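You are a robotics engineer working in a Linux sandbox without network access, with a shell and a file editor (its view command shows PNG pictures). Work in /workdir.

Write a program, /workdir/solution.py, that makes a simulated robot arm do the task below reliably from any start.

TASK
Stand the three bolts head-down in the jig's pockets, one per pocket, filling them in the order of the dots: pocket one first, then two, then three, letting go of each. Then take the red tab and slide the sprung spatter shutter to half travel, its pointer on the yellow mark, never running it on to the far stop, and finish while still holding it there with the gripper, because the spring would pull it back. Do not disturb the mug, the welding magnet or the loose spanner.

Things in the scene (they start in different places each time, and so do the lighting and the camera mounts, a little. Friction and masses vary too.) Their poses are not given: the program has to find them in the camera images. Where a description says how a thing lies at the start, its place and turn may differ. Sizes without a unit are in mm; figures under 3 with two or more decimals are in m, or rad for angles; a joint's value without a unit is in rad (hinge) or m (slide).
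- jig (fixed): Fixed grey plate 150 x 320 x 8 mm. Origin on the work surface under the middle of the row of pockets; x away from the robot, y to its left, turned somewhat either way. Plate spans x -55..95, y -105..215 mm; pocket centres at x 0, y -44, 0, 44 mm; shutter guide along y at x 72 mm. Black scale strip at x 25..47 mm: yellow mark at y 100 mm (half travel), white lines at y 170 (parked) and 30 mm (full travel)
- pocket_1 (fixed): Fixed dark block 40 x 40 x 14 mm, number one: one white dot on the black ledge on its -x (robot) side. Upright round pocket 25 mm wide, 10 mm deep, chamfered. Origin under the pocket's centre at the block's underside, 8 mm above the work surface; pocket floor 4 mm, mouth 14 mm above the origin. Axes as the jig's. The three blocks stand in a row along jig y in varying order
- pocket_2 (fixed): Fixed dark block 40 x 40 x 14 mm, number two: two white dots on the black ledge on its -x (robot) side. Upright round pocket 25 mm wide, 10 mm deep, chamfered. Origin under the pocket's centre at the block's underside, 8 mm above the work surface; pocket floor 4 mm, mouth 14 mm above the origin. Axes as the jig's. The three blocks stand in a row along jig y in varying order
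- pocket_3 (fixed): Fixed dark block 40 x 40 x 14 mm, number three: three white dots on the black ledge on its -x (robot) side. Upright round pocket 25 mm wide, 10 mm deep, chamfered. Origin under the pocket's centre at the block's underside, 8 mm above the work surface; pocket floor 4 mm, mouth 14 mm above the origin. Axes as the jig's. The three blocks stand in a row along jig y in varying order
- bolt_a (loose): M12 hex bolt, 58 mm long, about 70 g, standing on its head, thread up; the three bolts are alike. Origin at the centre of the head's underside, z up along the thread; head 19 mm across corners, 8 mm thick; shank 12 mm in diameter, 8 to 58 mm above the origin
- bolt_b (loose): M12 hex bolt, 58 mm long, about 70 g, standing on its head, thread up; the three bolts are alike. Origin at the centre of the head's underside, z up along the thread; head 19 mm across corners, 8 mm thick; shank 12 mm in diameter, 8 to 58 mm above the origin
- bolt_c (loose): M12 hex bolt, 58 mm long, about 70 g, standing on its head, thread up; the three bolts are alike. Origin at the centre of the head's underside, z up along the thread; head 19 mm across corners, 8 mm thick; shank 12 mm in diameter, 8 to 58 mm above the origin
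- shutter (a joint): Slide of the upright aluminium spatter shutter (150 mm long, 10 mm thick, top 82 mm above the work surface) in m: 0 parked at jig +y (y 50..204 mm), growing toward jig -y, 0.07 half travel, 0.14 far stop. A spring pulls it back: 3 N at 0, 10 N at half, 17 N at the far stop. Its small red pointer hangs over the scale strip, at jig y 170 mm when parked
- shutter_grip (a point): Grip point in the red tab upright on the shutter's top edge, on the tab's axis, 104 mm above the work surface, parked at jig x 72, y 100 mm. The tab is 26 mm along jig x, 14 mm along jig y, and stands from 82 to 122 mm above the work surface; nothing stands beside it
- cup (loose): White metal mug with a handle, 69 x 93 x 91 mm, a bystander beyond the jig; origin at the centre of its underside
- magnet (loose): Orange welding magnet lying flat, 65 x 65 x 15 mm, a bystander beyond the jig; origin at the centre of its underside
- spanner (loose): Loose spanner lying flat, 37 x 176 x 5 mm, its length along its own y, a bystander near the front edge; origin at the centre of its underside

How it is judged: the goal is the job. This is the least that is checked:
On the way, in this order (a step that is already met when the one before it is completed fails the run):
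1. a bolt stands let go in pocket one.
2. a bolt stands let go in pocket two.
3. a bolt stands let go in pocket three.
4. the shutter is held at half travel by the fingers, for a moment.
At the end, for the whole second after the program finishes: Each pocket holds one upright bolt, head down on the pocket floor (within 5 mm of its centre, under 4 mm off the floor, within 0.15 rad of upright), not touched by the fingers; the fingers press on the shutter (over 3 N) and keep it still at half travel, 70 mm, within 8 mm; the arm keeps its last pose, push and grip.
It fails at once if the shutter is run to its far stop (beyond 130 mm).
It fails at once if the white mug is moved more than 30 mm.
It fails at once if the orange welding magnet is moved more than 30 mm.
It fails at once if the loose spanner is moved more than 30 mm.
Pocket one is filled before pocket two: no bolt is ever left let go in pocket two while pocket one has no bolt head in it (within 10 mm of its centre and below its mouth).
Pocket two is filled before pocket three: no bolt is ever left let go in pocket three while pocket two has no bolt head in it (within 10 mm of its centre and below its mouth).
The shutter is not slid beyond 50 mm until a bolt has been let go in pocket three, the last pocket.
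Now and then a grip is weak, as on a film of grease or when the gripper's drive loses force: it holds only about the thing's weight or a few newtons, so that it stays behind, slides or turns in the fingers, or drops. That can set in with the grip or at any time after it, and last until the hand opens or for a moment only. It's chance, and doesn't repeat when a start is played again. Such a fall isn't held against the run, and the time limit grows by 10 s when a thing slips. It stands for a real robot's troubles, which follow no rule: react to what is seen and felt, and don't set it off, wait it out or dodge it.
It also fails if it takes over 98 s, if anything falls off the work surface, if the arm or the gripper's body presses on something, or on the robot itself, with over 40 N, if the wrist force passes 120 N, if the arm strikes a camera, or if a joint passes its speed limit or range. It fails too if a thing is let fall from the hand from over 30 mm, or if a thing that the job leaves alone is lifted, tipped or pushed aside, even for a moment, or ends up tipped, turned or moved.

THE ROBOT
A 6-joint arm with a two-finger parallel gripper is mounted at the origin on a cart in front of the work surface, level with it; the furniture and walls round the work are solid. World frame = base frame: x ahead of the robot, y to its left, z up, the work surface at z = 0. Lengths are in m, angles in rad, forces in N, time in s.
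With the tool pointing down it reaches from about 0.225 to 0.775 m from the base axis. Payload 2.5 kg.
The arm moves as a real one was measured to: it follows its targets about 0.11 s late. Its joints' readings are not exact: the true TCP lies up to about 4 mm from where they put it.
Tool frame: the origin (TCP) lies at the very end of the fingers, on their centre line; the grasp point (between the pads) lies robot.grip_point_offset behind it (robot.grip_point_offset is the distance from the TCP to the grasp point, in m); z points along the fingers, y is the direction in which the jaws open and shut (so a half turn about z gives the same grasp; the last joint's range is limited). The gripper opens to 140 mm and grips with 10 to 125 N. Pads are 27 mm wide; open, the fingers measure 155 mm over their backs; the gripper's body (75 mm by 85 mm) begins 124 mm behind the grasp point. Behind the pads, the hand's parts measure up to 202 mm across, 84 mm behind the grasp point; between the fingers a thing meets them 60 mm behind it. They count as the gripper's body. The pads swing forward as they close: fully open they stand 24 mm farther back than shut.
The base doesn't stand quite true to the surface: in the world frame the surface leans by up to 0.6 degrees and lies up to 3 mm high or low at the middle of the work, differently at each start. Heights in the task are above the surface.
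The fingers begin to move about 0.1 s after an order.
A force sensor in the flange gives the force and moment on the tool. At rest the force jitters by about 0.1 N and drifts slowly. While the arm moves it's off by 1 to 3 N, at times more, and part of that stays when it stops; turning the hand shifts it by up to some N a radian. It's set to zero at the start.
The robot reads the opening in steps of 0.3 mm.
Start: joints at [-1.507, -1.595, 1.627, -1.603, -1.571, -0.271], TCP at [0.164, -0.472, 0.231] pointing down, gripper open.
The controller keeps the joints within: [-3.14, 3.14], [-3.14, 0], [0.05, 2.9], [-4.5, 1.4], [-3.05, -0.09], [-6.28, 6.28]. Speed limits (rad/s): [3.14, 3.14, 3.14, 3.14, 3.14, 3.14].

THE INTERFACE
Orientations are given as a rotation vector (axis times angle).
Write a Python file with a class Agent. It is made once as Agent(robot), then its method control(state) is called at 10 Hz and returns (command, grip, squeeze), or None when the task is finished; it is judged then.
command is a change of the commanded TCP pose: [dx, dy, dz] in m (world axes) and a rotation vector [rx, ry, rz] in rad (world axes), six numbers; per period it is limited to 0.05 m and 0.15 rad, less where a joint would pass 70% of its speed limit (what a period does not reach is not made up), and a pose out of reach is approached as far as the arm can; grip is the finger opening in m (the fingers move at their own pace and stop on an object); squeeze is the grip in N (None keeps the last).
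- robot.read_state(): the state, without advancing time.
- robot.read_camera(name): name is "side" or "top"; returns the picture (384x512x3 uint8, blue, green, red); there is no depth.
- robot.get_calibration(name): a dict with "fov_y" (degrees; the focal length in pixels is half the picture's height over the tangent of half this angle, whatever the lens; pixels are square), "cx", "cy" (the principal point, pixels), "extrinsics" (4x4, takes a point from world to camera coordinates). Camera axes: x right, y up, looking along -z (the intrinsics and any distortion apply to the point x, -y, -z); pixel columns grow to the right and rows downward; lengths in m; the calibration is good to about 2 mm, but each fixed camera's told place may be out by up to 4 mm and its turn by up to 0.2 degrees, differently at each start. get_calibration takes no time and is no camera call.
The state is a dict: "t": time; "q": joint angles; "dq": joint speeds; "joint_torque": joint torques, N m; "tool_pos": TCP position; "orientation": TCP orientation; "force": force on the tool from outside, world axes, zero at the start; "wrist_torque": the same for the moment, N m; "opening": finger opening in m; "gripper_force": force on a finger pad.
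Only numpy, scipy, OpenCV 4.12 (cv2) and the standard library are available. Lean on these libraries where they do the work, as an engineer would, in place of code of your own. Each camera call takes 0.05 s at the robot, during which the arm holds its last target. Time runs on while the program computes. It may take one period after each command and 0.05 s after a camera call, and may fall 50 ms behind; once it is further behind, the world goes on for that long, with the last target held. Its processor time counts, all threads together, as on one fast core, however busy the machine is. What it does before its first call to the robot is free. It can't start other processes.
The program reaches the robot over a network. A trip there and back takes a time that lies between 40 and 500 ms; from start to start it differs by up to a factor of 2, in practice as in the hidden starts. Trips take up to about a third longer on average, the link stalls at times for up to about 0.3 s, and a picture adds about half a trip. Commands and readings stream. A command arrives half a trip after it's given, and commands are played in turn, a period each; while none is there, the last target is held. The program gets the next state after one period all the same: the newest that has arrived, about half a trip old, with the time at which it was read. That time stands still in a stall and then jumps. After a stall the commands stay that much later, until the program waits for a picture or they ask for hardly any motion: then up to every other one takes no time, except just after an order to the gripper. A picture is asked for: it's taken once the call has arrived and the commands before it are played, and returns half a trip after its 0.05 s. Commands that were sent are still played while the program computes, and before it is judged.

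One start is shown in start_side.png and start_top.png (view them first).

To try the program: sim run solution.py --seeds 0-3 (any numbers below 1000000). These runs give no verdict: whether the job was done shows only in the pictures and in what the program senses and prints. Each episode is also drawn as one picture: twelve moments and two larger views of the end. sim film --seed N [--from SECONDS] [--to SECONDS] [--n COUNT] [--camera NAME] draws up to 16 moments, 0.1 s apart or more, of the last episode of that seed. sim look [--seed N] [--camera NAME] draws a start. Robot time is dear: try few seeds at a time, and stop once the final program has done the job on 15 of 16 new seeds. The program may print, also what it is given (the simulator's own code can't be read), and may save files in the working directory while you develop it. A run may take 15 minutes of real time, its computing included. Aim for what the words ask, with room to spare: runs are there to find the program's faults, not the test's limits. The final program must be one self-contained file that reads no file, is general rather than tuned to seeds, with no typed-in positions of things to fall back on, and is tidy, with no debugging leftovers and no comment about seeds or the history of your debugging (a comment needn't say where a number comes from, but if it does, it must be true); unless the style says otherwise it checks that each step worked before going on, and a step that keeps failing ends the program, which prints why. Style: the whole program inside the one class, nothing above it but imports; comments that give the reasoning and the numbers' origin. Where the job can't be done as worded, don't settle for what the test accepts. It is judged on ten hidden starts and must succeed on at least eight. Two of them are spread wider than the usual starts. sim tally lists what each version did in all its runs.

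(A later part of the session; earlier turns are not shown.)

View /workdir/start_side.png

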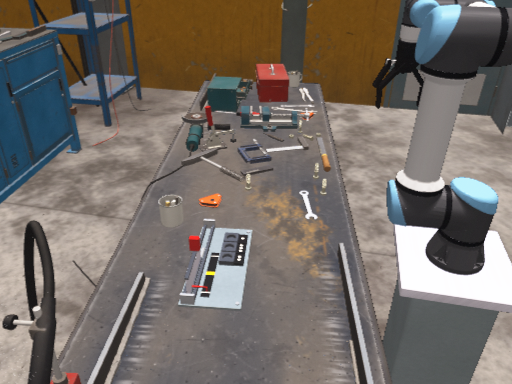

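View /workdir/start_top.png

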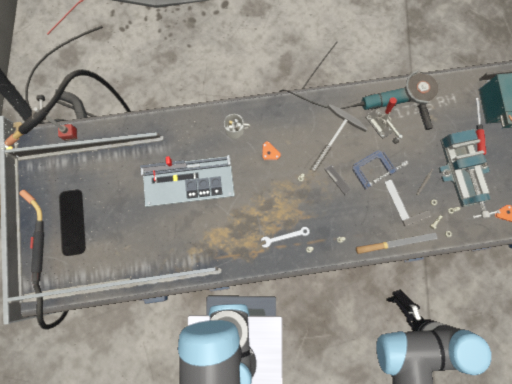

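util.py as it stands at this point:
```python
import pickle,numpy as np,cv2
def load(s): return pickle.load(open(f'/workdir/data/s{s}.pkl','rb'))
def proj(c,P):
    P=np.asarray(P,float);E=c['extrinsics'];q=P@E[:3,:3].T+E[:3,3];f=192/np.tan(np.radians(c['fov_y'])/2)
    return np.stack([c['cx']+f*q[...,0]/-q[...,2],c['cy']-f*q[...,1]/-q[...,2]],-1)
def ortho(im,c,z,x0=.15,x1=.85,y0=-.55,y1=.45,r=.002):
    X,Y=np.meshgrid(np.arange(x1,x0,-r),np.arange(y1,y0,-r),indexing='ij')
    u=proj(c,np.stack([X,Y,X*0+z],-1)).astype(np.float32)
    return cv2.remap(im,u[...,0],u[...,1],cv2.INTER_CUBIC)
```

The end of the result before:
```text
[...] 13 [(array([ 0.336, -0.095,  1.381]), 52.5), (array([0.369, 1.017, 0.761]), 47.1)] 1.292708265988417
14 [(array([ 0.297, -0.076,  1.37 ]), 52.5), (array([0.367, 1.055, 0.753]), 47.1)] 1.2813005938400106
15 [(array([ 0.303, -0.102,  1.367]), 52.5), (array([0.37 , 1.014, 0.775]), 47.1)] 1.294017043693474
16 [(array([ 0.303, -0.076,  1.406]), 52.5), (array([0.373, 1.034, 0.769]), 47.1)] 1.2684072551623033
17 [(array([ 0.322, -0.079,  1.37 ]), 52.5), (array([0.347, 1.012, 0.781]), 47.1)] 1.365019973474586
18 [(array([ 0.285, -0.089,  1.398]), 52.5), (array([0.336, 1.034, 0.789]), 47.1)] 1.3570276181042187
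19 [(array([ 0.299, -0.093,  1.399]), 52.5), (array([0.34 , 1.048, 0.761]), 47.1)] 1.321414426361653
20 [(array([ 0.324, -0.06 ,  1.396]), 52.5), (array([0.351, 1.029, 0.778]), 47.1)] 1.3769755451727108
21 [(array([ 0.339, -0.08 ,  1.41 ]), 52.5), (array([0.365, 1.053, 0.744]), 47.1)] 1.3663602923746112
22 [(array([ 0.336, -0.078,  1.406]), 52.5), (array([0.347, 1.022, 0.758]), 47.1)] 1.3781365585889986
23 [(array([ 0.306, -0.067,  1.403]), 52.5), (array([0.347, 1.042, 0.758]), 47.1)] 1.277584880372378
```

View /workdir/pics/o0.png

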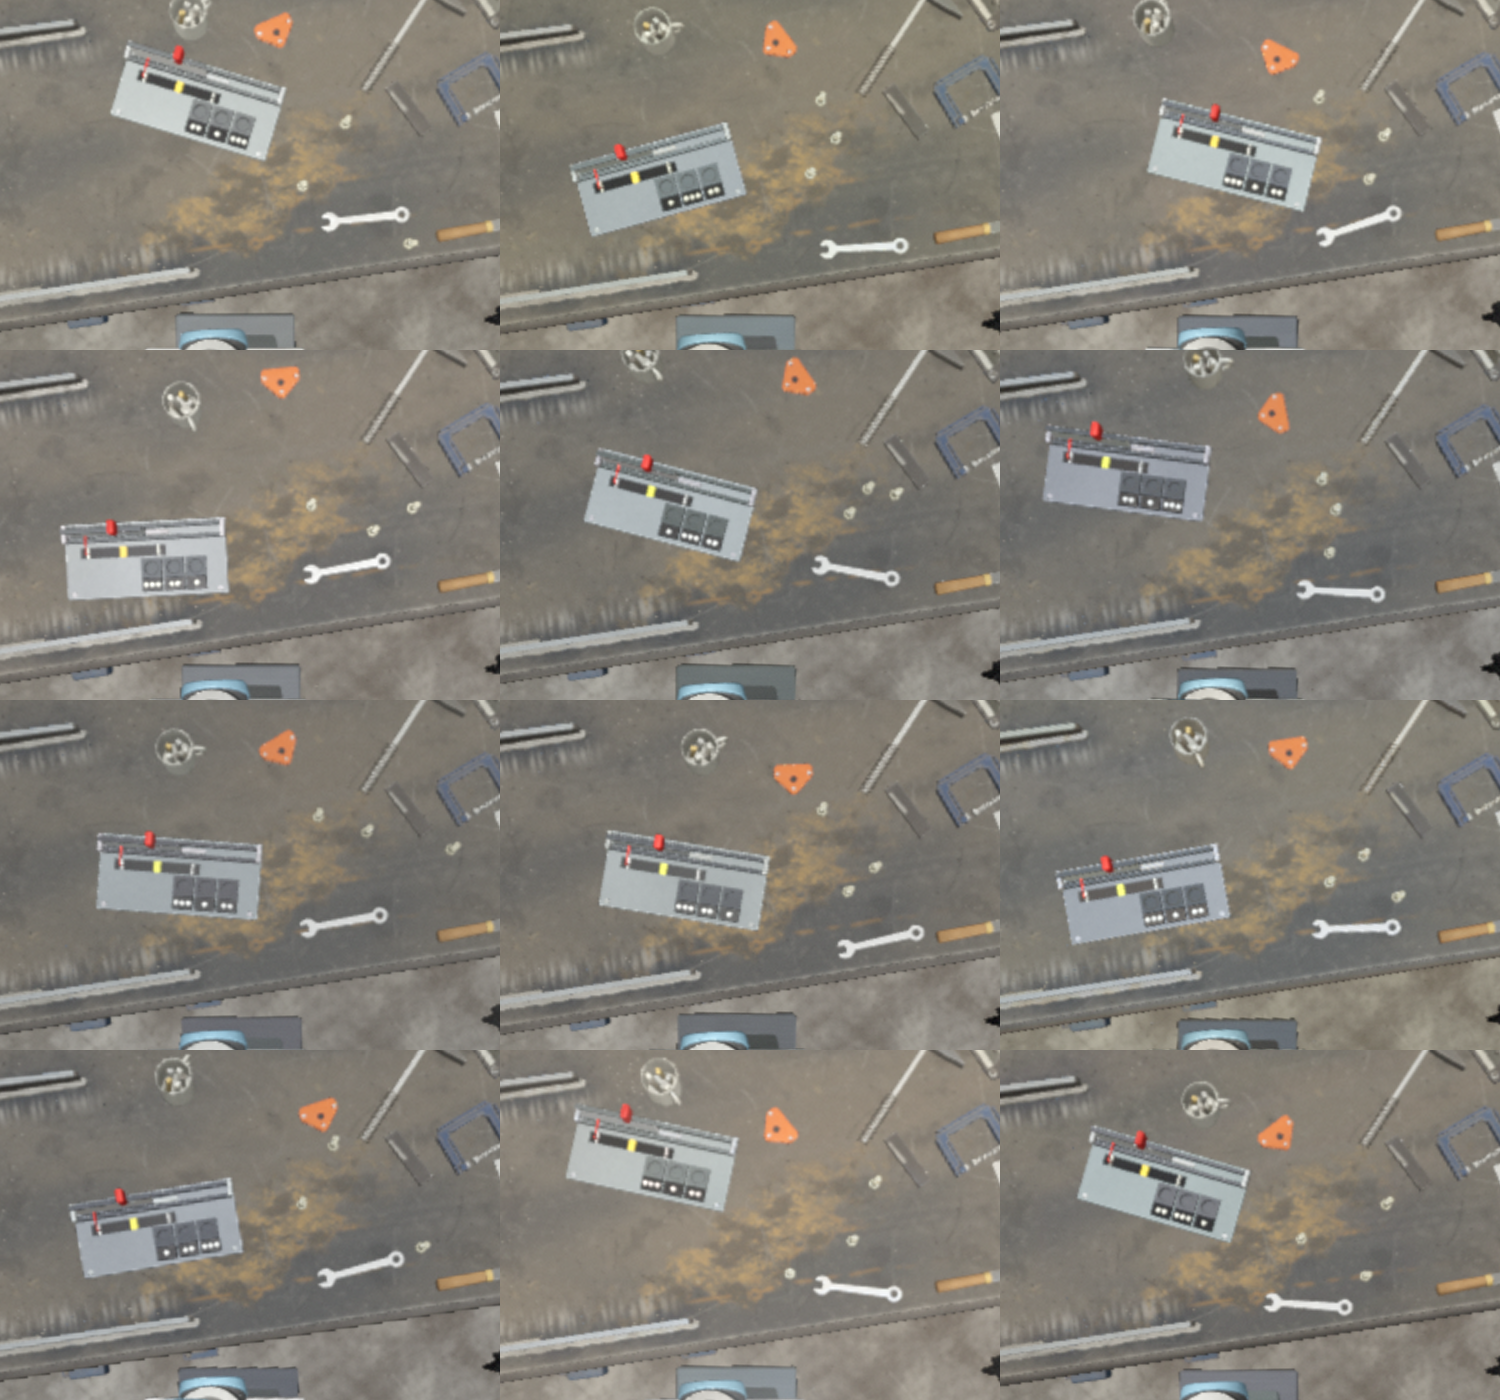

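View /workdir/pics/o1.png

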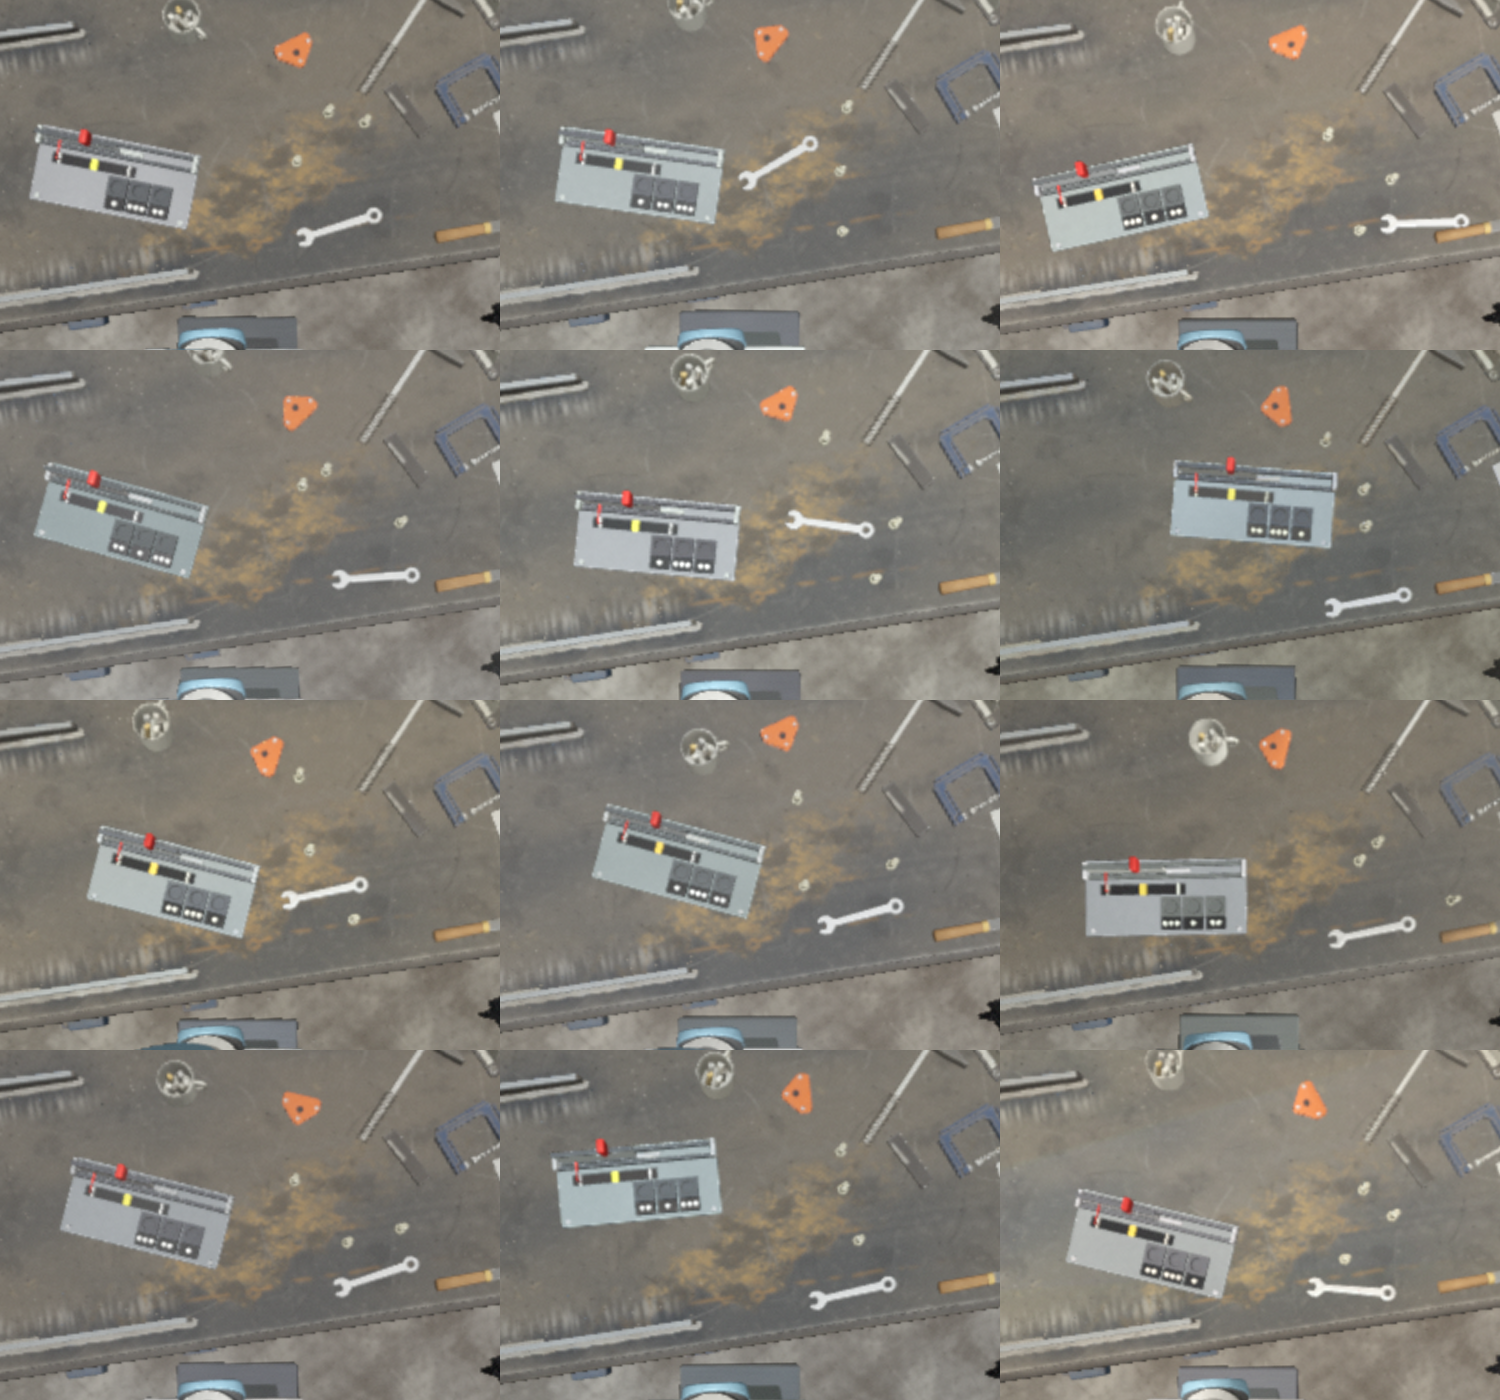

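```bash
cd /workdir; cat > fit0.py <<'E'
from util import *
from scipy.optimize import minimize
def world(p,P):
    c,s=np.cos(p[2]),np.sin(p[2]);P=np.asarray(P,float)
    return np.stack([p[0]+c*P[...,0]-s*P[...,1],p[1]+s*P[...,0]+c*P[...,1],P[...,2]],-1)
def back(c,uv,z):
    T=np.linalg.inv(c['extrinsics']);f=192/np.tan(np.radians(c['fov_y'])/2)
    d=T[:3,:3]@np.array([(uv[0]-c['cx'])/f,-(uv[1]-c['cy'])/f,-1]);return T[:3,3]+d*(z-T[2,3])/d[2]
def samp(im,c,P):
    u=proj(c,P).astype(np.float32);return cv2.remap(im,u[...,0],u[...,1],cv2.INTER_CUBIC)
X,Y=np.meshgrid(np.arange(-65,50,1.)+.5,np.arange(-115,225,1.)+.5,indexing='ij')
T=np.full(X.shape,.35);Z=X*0+8
T[(X>-55)&(Y>-105)&(Y<215)]=.7
T[(X>25)&(X<47)&(Y>20)&(Y<180)]=.15
T[(X>25)&(X<47)&(abs(Y-100)<7)]=.85
m=(X>-42)&(X<20)&(abs(Y)<64);T[m]=.3;Z[m]=15
P=np.stack([X,Y,Z],-1)/1000
out={}
if __name__=='__main__':
  acc={}
  for s in range(24):
    d=load(s);im=d['top'][0];c=d['ctop']
    hsv=cv2.cvtColor(im,cv2.COLOR_BGR2HSV)
    m=cv2.inRange(hsv,(24,110,170),(36,255,255));n,l,st,ce=cv2.connectedComponentsWithStats(m)
    k=1+st[1:,4].argmax();y=back(c,ce[k],.008)
    r=[]
    for cam in('top','side'):
        g=cv2.cvtColor(d[cam][0],cv2.COLOR_BGR2GRAY).astype(np.float32);c=d['c'+cam]
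        f=lambda p:-np.corrcoef(samp(g,c,world(p*[.001,.001,.01],P)).ravel(),T.ravel())[0,1]
        if cam=='top':
            c0=[np.array([*(y[:2]-world([0,0,a],[.036,.1,0])[:2])*1000,a*100]) for a in np.arange(-.7,.7,.04)];p=min(c0,key=f)
        o=minimize(f,p,method='Nelder-Mead',options=dict(initial_simplex=p+np.vstack([np.zeros(3),np.eye(3)*3]),xatol=.05));p=o.x;r.append(p*[.001,.001,.01])
    print(s,np.round(r[0],3),np.round((r[1]-r[0])*1000,1))
    out[s]=r
  pickle.dump(out,open('fit0.pkl','wb'))
  X,Y=np.meshgrid(np.arange(110,-70,-.25),np.arange(230,-120,-.25),indexing='ij')
  ims=[]
  for i,cam in enumerate(('top','side')):
    a=np.mean([samp(load(s)[cam][0],load(s)['c'+cam],world(out[s][i],np.stack([X,Y,X*0+8],-1)/1000)) for s in range(24)],0).astype(np.uint8)
    for x in range(-60,110,20): cv2.putText(a,str(x),(0,int((110-x)*4)+4),0,.4,(0,255,0)); cv2.line(a,(30,(110-x)*4),(45,(110-x)*4),(0,255,0))
    for y in range(-100,230,20): cv2.putText(a,str(y),(int((230-y)*4),715),0,.4,(0,255,0));cv2.line(a,((230-y)*4,690),((230-y)*4,719),(0,255,0))
    ims.append(a)
  cv2.imwrite('pics/avg.png',np.vstack(ims))
E
python3 fit0.py
```

View /workdir/pics/avg.png

```text
0 [ 0.61   0.007 -0.301] [-6.3  4.8  4.2]
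1 [0.485 0.073 0.257] [ 1.3 -7.9 -8. ]
2 [ 0.506 -0.067 -0.254] [ 0.5 10.2 -1.4]
3 [0.415 0.101 0.046] [-0.7  2.8 -7.7]
4 [ 0.506  0.06  -0.262] [ 4.9 -7.1  8.1]
5 [ 0.574  0.143 -0.139] [-0.8 -1.2  1.3]
6 [ 0.472  0.038 -0.079] [ 0.1 -2.8 -9.5]
7 [ 0.459  0.03  -0.169] [ 0.2  0.9 -7.7]
8 [0.451 0.103 0.168] [ -1.3  -1.9 -10.2]
9 [0.482 0.077 0.16 ] [-4.1  6.3 -3.1]
10 [ 0.601  0.096 -0.223] [-0.3  1.9  6.8]
11 [ 0.544  0.075 -0.292] [13.2  4.3  8. ]
12 [ 0.464  0.17  -0.202] [ 1.5 -1.6  3.4]
13 [ 0.471  0.118 -0.151] [-9.4 -6.8 -2.9]
14 [0.446 0.146 0.211] [ 4.4 -2.  -8.9]
15 [ 0.473  0.159 -0.279] [-2.3  3.1 -4.9]
16 [ 0.452  0.082 -0.1  ] [ 6.7 -1.   0.7]
17 [ 0.516 -0.109 -0.086] [  2.1 -10.5  -3.1]
18 [ 0.452  0.055 -0.259] [-1.3 -3.1 -0.7]
19 [ 0.492  0.045 -0.27 ] [ 2.9 -4.4 -2. ]
20 [0.435 0.063 0.005] [ 5.9  1.1 -0.1]
21 [ 0.489  0.107 -0.255] [-5.3 -4.7  6.9]
22 [0.568 0.116 0.084] [-1.3  6.  -1.1]
23 [ 0.428  0.097 -0.247] [-1.4  2.9 10.3]
```

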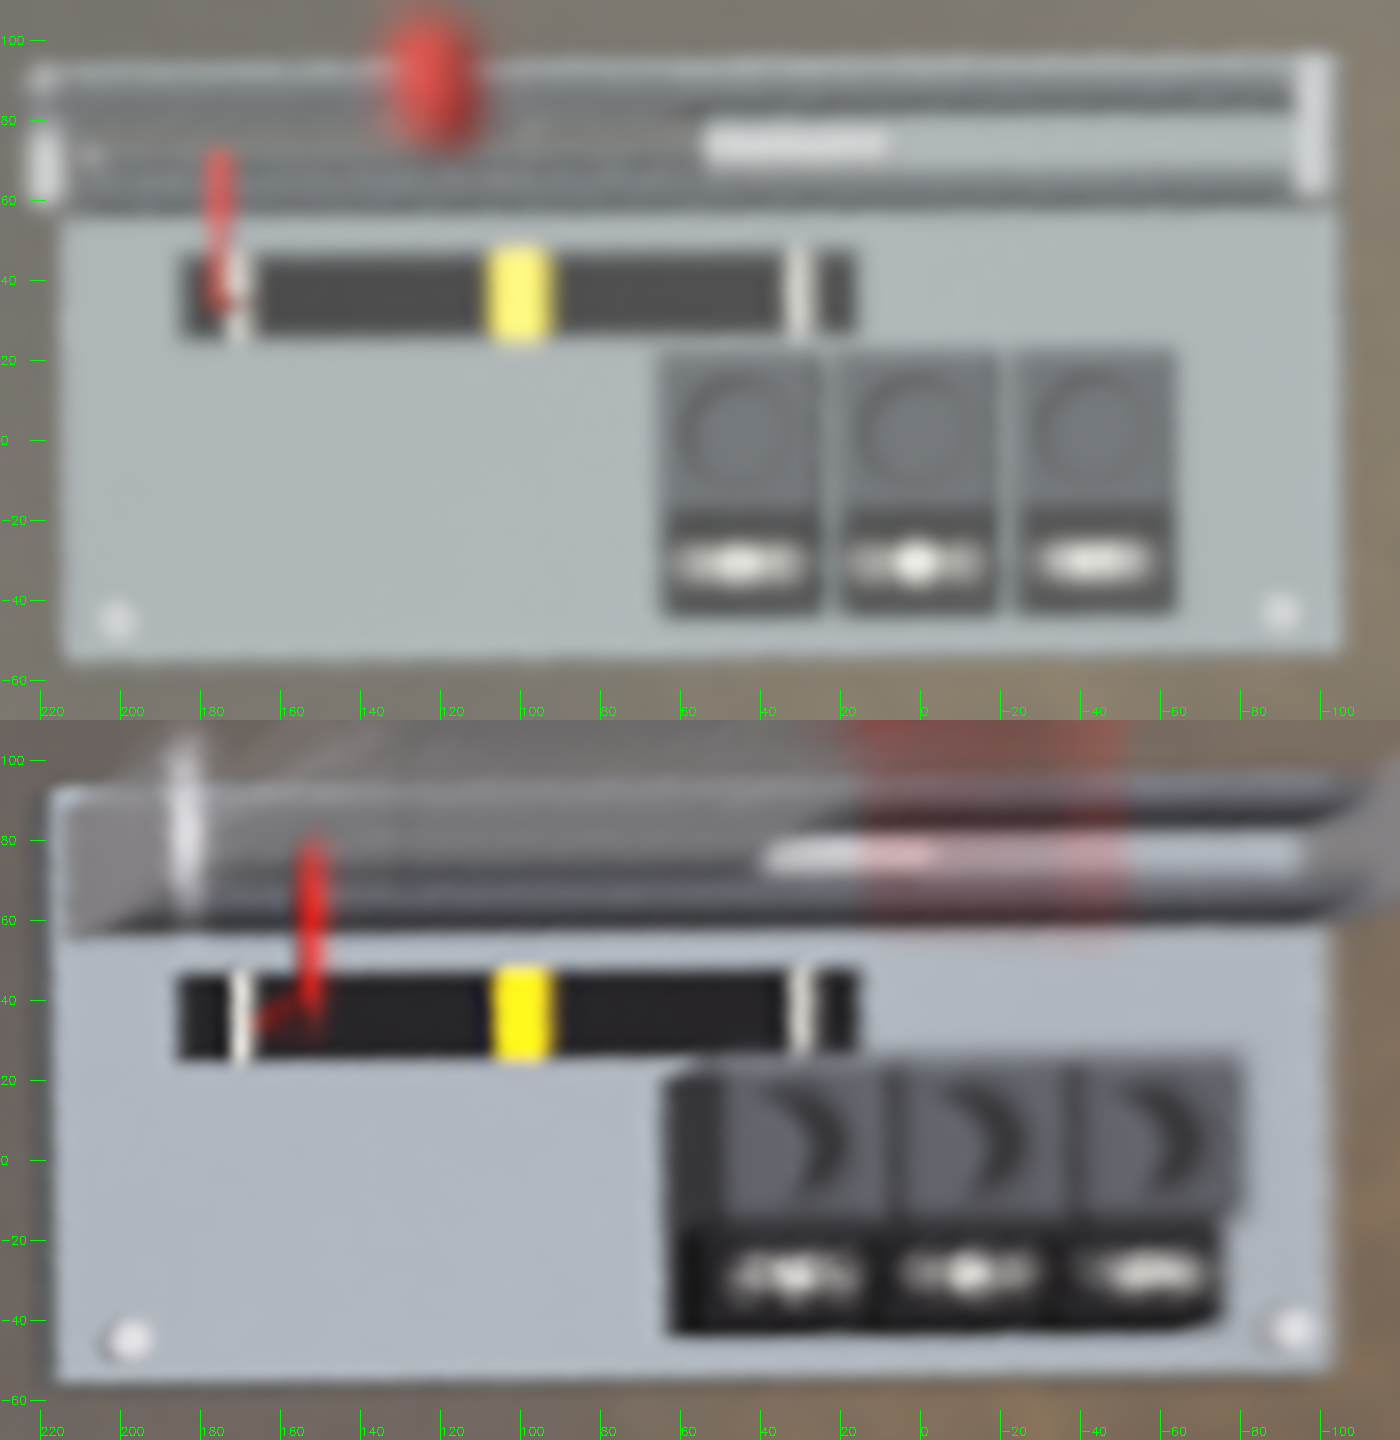

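```bash
cd /workdir; python3 - <<'E'
from util import *
rows=[]
for s in (0,9,14,17,20,10):
    d=load(s);r=[]
    for cam,box in(('top',(230,130,390,260)),('side',(200,130,360,260))):
        im=np.mean(d[cam],0).astype(np.float32)[box[1]:box[3],box[0]:box[2]]
        B,G,R=cv2.split(im)
        f=np.clip((G-B)-1.5*np.abs(R-G),0,None)*8
        r+= [im, np.dstack([f]*3)]
    rows.append(np.hstack(r))
cv2.imwrite('pics/b.png',cv2.resize(np.clip(np.vstack(rows),0,255).astype(np.uint8),None,fx=2.6,fy=2.6,interpolation=cv2.INTER_CUBIC))
E
```

View /workdir/pics/b.png

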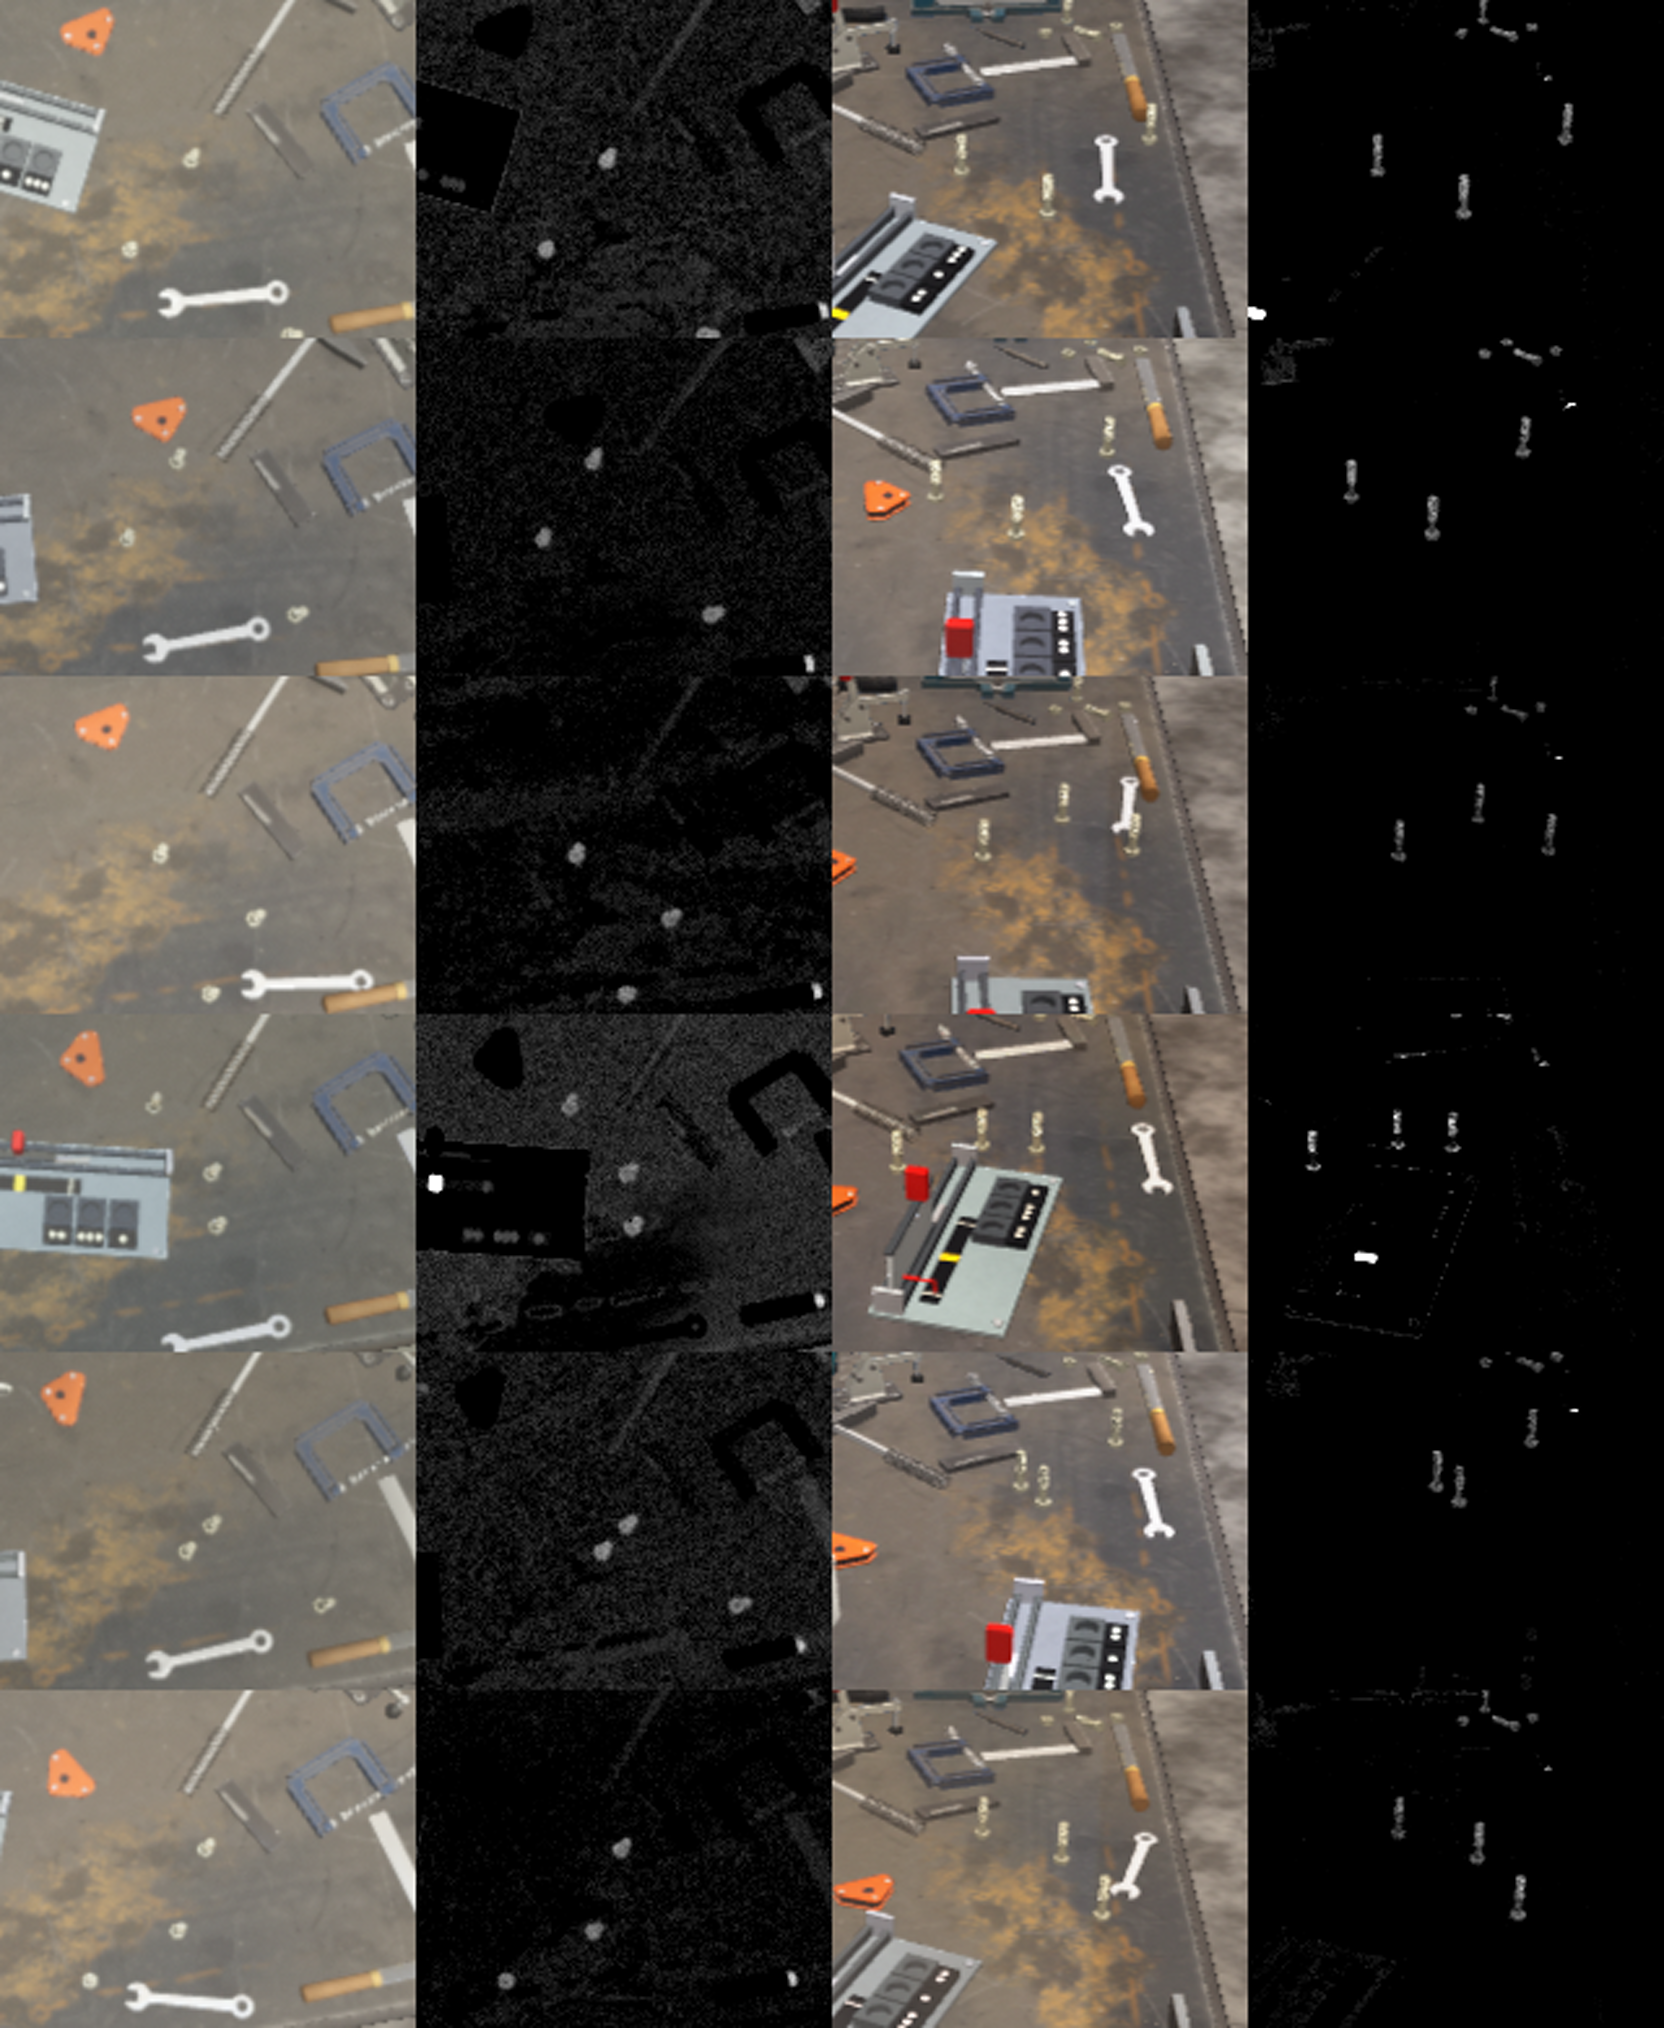

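```bash
cd /workdir; cat > p1.py <<'E'
import itertools

import cv2
import numpy as np
from scipy.optimize import least_squares, minimize
from scipy.spatial.transform import Rotation


class Agent:
    UP = np.array([0.0, 0.0, 1.0])
    SLOTS = (-0.044, 0.0, 0.044)

    def __init__(self, robot):
        self.robot = robot
        self.cameras = {}
        for name in ("top", "side"):
            c = robot.get_calibration(name)
            to_world = np.linalg.inv(np.array(c["extrinsics"], float))
            self.cameras[name] = dict(
                axes=to_world[:3, :3] * [1, -1, -1], place=to_world[:3, 3].copy(),
                focal=192 / np.tan(np.radians(c["fov_y"]) / 2), centre=np.array([c["cx"], c["cy"]]))

    def project(self, name, points):
        c = self.cameras[name]
        q = (np.asarray(points) - c["place"]) @ c["axes"]
        return c["centre"] + c["focal"] * q[..., :2] / q[..., 2:]

    def unproject(self, name, pixel, z):
        c = self.cameras[name]
        ray = c["axes"] @ np.append((pixel - c["centre"]) / c["focal"], 1)
        return c["place"] + ray * (z - c["place"][2]) / ray[2]

    def window(self, name, points, margin):
        uv = self.project(name, points)
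        lo = np.clip(np.floor(uv.min(0) - margin), 0, [508, 380]).astype(int)
        hi = np.clip(np.ceil(uv.max(0) + margin), lo + 4, [512, 384]).astype(int)
        return np.s_[lo[1]:hi[1], lo[0]:hi[0]]

    def draw(self, name, window, solids, values):
        rows, cols = window
        size = (cols.stop - cols.start, rows.stop - rows.start)
        canvas = np.zeros((size[1] * 6, size[0] * 6), np.uint8)
        for points, value in zip(solids, values):
            uv = (self.project(name, points) - [cols.start, rows.start] + 0.5) * 6 - 0.5
            cv2.fillConvexPoly(canvas, cv2.convexHull(np.int32(np.round(uv * 16))), int(value), shift=4)
        return cv2.GaussianBlur(cv2.resize(canvas, size, interpolation=cv2.INTER_AREA).astype(np.float32), (0, 0), 0.6)

    @staticmethod
    def box(xs, ys, zs):
        return np.array(list(itertools.product(xs, ys, zs))) / 1000

    @staticmethod
    def disc(x, y, z, radius):
        a = np.linspace(0, 2 * np.pi, 12, endpoint=False)
        return np.c_[x + radius * np.cos(a), y + radius * np.sin(a), np.full(12, z)] / 1000

    def jig_model(self, dots):
        parts = [("plate", self.box((-55, 95), (-105, 215), [8])),
                 ("strip", self.box((25, 47), (15, 185), [8.4])),
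                 ("mark", self.box((25, 47), (93, 107), [8.8]))]
        parts += [("line", self.box((25, 47), (y - 2, y + 2), [8.8])) for y in (30, 170)]
        for y, count in zip((-44, 0, 44), dots):
            ys = (y - 20, y + 20)
            parts += [("wall", self.box((-20, 20), ys, (8, 22))),
                      ("ledge wall", self.box((-44, -20), ys, (8, 18))),
                      ("ledge", self.box((-44, -20), ys, [18])),
                      ("block", self.box((-20, 20), ys, [22]))]
            parts += [("dot", self.disc(-32, y + 12 * (k - (count - 1) / 2), 18.5, 4.5)) for k in range(count)]
        return parts

    @staticmethod
    def placed(pose, points):
        c, s = np.cos(pose[2]), np.sin(pose[2])
        return np.asarray(points) @ np.array([[c, s, 0], [-s, c, 0], [0, 0, 1]]) + [pose[0], pose[1], 0]

    def sample(self, name, image, points):
        uv = self.project(name, points).astype(np.float32).reshape(1, -1, 2)
        return cv2.remap(image, uv, None, cv2.INTER_LINEAR)[0]

    def rough_jig(self, top):
        hsv = cv2.cvtColor(top.astype(np.uint8), cv2.COLOR_BGR2HSV)
        _, _, stats, centres = cv2.connectedComponentsWithStats(cv2.inRange(hsv, (23, 90, 140), (38, 255, 255)))
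        marks = [self.unproject("top", c, 0.008) for c, s in zip(centres[1:], stats[1:]) if s[4] >= 6]
        poses = [np.append(m[:2] - self.placed([0, 0, a], [0.036, 0.1, 0])[:2], a)
                 for m in marks for a in np.arange(-1.0, 1.0, 0.03)]
        return self.match_jig("top", top, poses)

    def match_jig(self, name, image, poses):
        x, y = np.mgrid[-64:50:3, -114:225:3].reshape(2, -1)
        shade = np.where((x > -55) & (y > -105) & (y < 215), 0.7, 0.4)
        shade[(x > 25) & (x < 47) & (y > 15) & (y < 185) & (abs(y - 100) > 7)] = 0.2
        blocks = (x > -44) & (x < 20) & (abs(y) < 64)
        shade[blocks] = 0.35
        points = np.c_[x, y, np.where(blocks, 15, 8)] / 1000
        grey = image[..., 1].copy()
        scores = [np.corrcoef(self.sample(name, grey, self.placed(p, points)), shade)[0, 1] for p in poses]
        k = np.nanargmax(scores)
        self.dbg = scores[k]
        return poses[k]

    def count_dots(self, images, poses):
        light = np.zeros(3)
        for name, image in images.items():
            glow = []
            for y in (-44, 0, 44):
                points = self.box(np.arange(-36, -27, 2), np.arange(y - 17, y + 18, 2), [18.5])
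                glow.append(self.sample(name, image[..., 1].copy(), self.placed(poses[name], points)).mean())
            light += glow
            self.dbg2 = glow
        return np.argsort(np.argsort(light)) + 1

    def fit_jig(self, name, image, pose, dots):
        kinds, solids = zip(*self.jig_model(dots))
        area = self.placed(pose, self.box((-63, 52), (-113, 223), [8]))
        window = self.window(name, area, 1)
        use = self.draw(name, window, [area], [255]) > 128
        seen = image[window][..., 1][use]
        render = lambda p, values: self.draw(name, window, [self.placed(p, s) for s in solids], values)[use]
        names = sorted(set(kinds))
        for _ in range(2):
            cover = np.array([render(pose, [255 * (k == n) for k in kinds]) / 255 for n in names]).T
            grey = np.linalg.lstsq(np.c_[cover, 1 - cover.sum(1)], seen, rcond=None)[0]
            ...
        return pose
E
cat > t1.py <<'E'
# measure the jig's unlisted dimensions with a rendered fit
from util import *; from p1 import *; import time
class R:
    def __init__(s,d): s.d=d
    def get_calibration(s,n): return s.d['c'+n]
f0=pickle.load(open('fit0.pkl','rb'))
def model(a,dots,g):
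    lh,dx,sp,dr,lx,s0,s1=g
    parts = [("bench",a.box((-100, 150), (-150, 260), [0])),("edge", a.box((-55, 95), (-105, 215), [0,8])),("plate", a.box((-55, 95), (-105, 215), [8])),
                 ("strip", a.box((25, 47), (s0, s1), [8.4])),
                 ("mark", a.box((25, 47), (93, 107), [8.8]))]
    parts += [("line", a.box((25, 47), (y - 2, y + 2), [8.8])) for y in (30, 170)]
    for y, count in zip((-44, 0, 44), dots):
            ys = (y - 20, y + 20)
            parts += [("wall", a.box((-20, 20), ys, (8, 22))),
                      ("ledge wall", a.box((lx, -20), ys, (8, lh))),
                      ("ledge", a.box((lx, -20), ys, [lh])),
                      ("block", a.box((-20, 20), ys, [22]))]
            parts += [("dot", a.disc(dx, y + sp * (k - (count - 1) / 2), lh+.4, dr)) for k in range(count)]
    return parts
out=[]
for s in range(0,24,3):
    d=load(s);a=Agent(R(d));ims={n:np.mean(d[n],0).astype(np.float32) for n in('top','side')}
    poses=dict(zip(('top','side'),f0[s]));dots=a.count_dots(ims,poses)
    name='side';pose=poses[name]
    area = a.placed(pose, a.box((-63, 50), (-113, 228), [8]));window=a.window(name,area,1);use=a.draw(name,window,[area],[255])>128
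    seen=ims[name][window][...,1]
    def res(v,full=False):
        p=pose+v[:3]*[.001,.001,.01];kinds,sol=zip(*model(a,dots,v[3:10]));names=sorted(set(kinds))
        W=[a.placed(p,x+[0,0,v[10]/1000]) for x in sol]
        C=np.stack([a.draw(name,window,W,[255*(k==n) for k in kinds])/255 for n in names],-1)
        g=np.linalg.lstsq(C[use],seen[use],rcond=None)[0]
        if full: return C@g,dict(zip(names,g.round()))
        return C[use]@g-seen[use]
    J=lambda v:np.array([(res(v+e*.5)-res(v-e*.5)) for e in np.eye(len(v))]).T
    o=least_squares(res,[0,0,0,18,-32,12,4.5,-44,15,185,0],J,max_nfev=10,loss='soft_l1',f_scale=10)
    im,g=res(o.x,True);print(s,dots,o.x.round(1),res(o.x).std().round(1),{k:int(v) for k,v in g.items()})
    out.append(cv2.resize(np.vstack([seen,im,128+(seen-im)*use*2]),(400,1200),interpolation=cv2.INTER_NEAREST))
cv2.imwrite('pics/f.png',np.clip(np.hstack(out[:4]),0,255).astype(np.uint8))
E
python3 t1.py
```

View /workdir/pics/f.png

```text
0 [3 1 2] [ 5.000e-01 -1.000e-01  3.000e-01  1.770e+01 -3.160e+01  1.250e+01
  4.700e+00 -4.340e+01  1.630e+01  1.847e+02 -2.000e-01] 11.2 {'bench': 99, 'block': 93, 'dot': 314, 'edge': 96, 'ledge': 24, 'ledge wall': 25, 'line': 262, 'mark': 243, 'plate': 197, 'strip': 26, 'wall': 61}
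3 [1 2 3] [  1.3  -2.    0.8  17.8 -32.7  12.2   4.5 -45.   15.2 185.7  -2.4] 11.3 {'bench': 95, 'block': 83, 'dot': 300, 'edge': 86, 'ledge': 29, 'ledge wall': 22, 'line': 271, 'mark': 227, 'plate': 170, 'strip': 30, 'wall': 43}
6 [2 1 3] [ 1.200e+00  1.000e-01  8.000e-01  1.890e+01 -3.270e+01  1.210e+01
  4.400e+00 -4.480e+01  1.510e+01  1.852e+02 -3.000e-01] 10.4 {'bench': 93, 'block': 72, 'dot': 317, 'edge': 80, 'ledge': 24, 'ledge wall': 24, 'line': 280, 'mark': 239, 'plate': 165, 'strip': 24, 'wall': 42}
9 [3 2 1] [  2.1  -4.4   1.   18.8 -32.3  12.5   4.9 -44.5  15.8 185.5  -4.5] 11.4 {'bench': 113, 'block': 97, 'dot': 304, 'edge': 98, 'ledge': 42, 'ledge wall': 51, 'line': 302, 'mark': 253, 'plate': 187, 'strip': 47, 'wall': 61}
12 [2 3 1] [  0.7   2.    0.7  17.7 -32.3  12.2   4.7 -44.2  15.2 184.8   1.8] 10.6 {'bench': 94, 'block': 80, 'dot': 303, 'edge': 73, 'ledge': 25, 'ledge wall': 12, 'line': 300, 'mark': 257, 'plate': 186, 'strip': 25, 'wall': 39}
15 [3 1 2] [  1.8  -4.5   0.6  17.8 -32.2  12.4   5.  -44.4  16.2 184.6  -4.8] 11.0 {'bench': 106, 'block': 94, 'dot': 301, 'edge': 83, 'ledge': 37, 'ledge wall': 21, 'line': 309, 'mark': 265, 'plate': 183, 'strip': 39, 'wall': 49}
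18 [1 3 2] [  1.2  -1.2   0.7  17.6 -32.3  12.3   4.5 -44.4  16.1 184.6  -1.3] 10.7 {'bench': 111, 'block': 90, 'dot': 319, 'edge': 91, 'ledge': 29, 'ledge wall': 18, 'line': 289, 'mark': 249, 'plate': 186, 'strip': 27, 'wall': 49}
21 [1 2 3] [ 9.000e-01  6.000e-01  4.000e-01  1.890e+01 -3.260e+01  1.240e+01
  4.800e+00 -4.410e+01  1.480e+01  1.853e+02  1.000e-01] 12.1 {'bench': 116, 'block': 100, 'dot': 308, 'edge': 91, 'ledge': 39, 'ledge wall': 28, 'line': 322, 'mark': 262, 'plate': 205, 'strip': 43, 'wall': 62}
```

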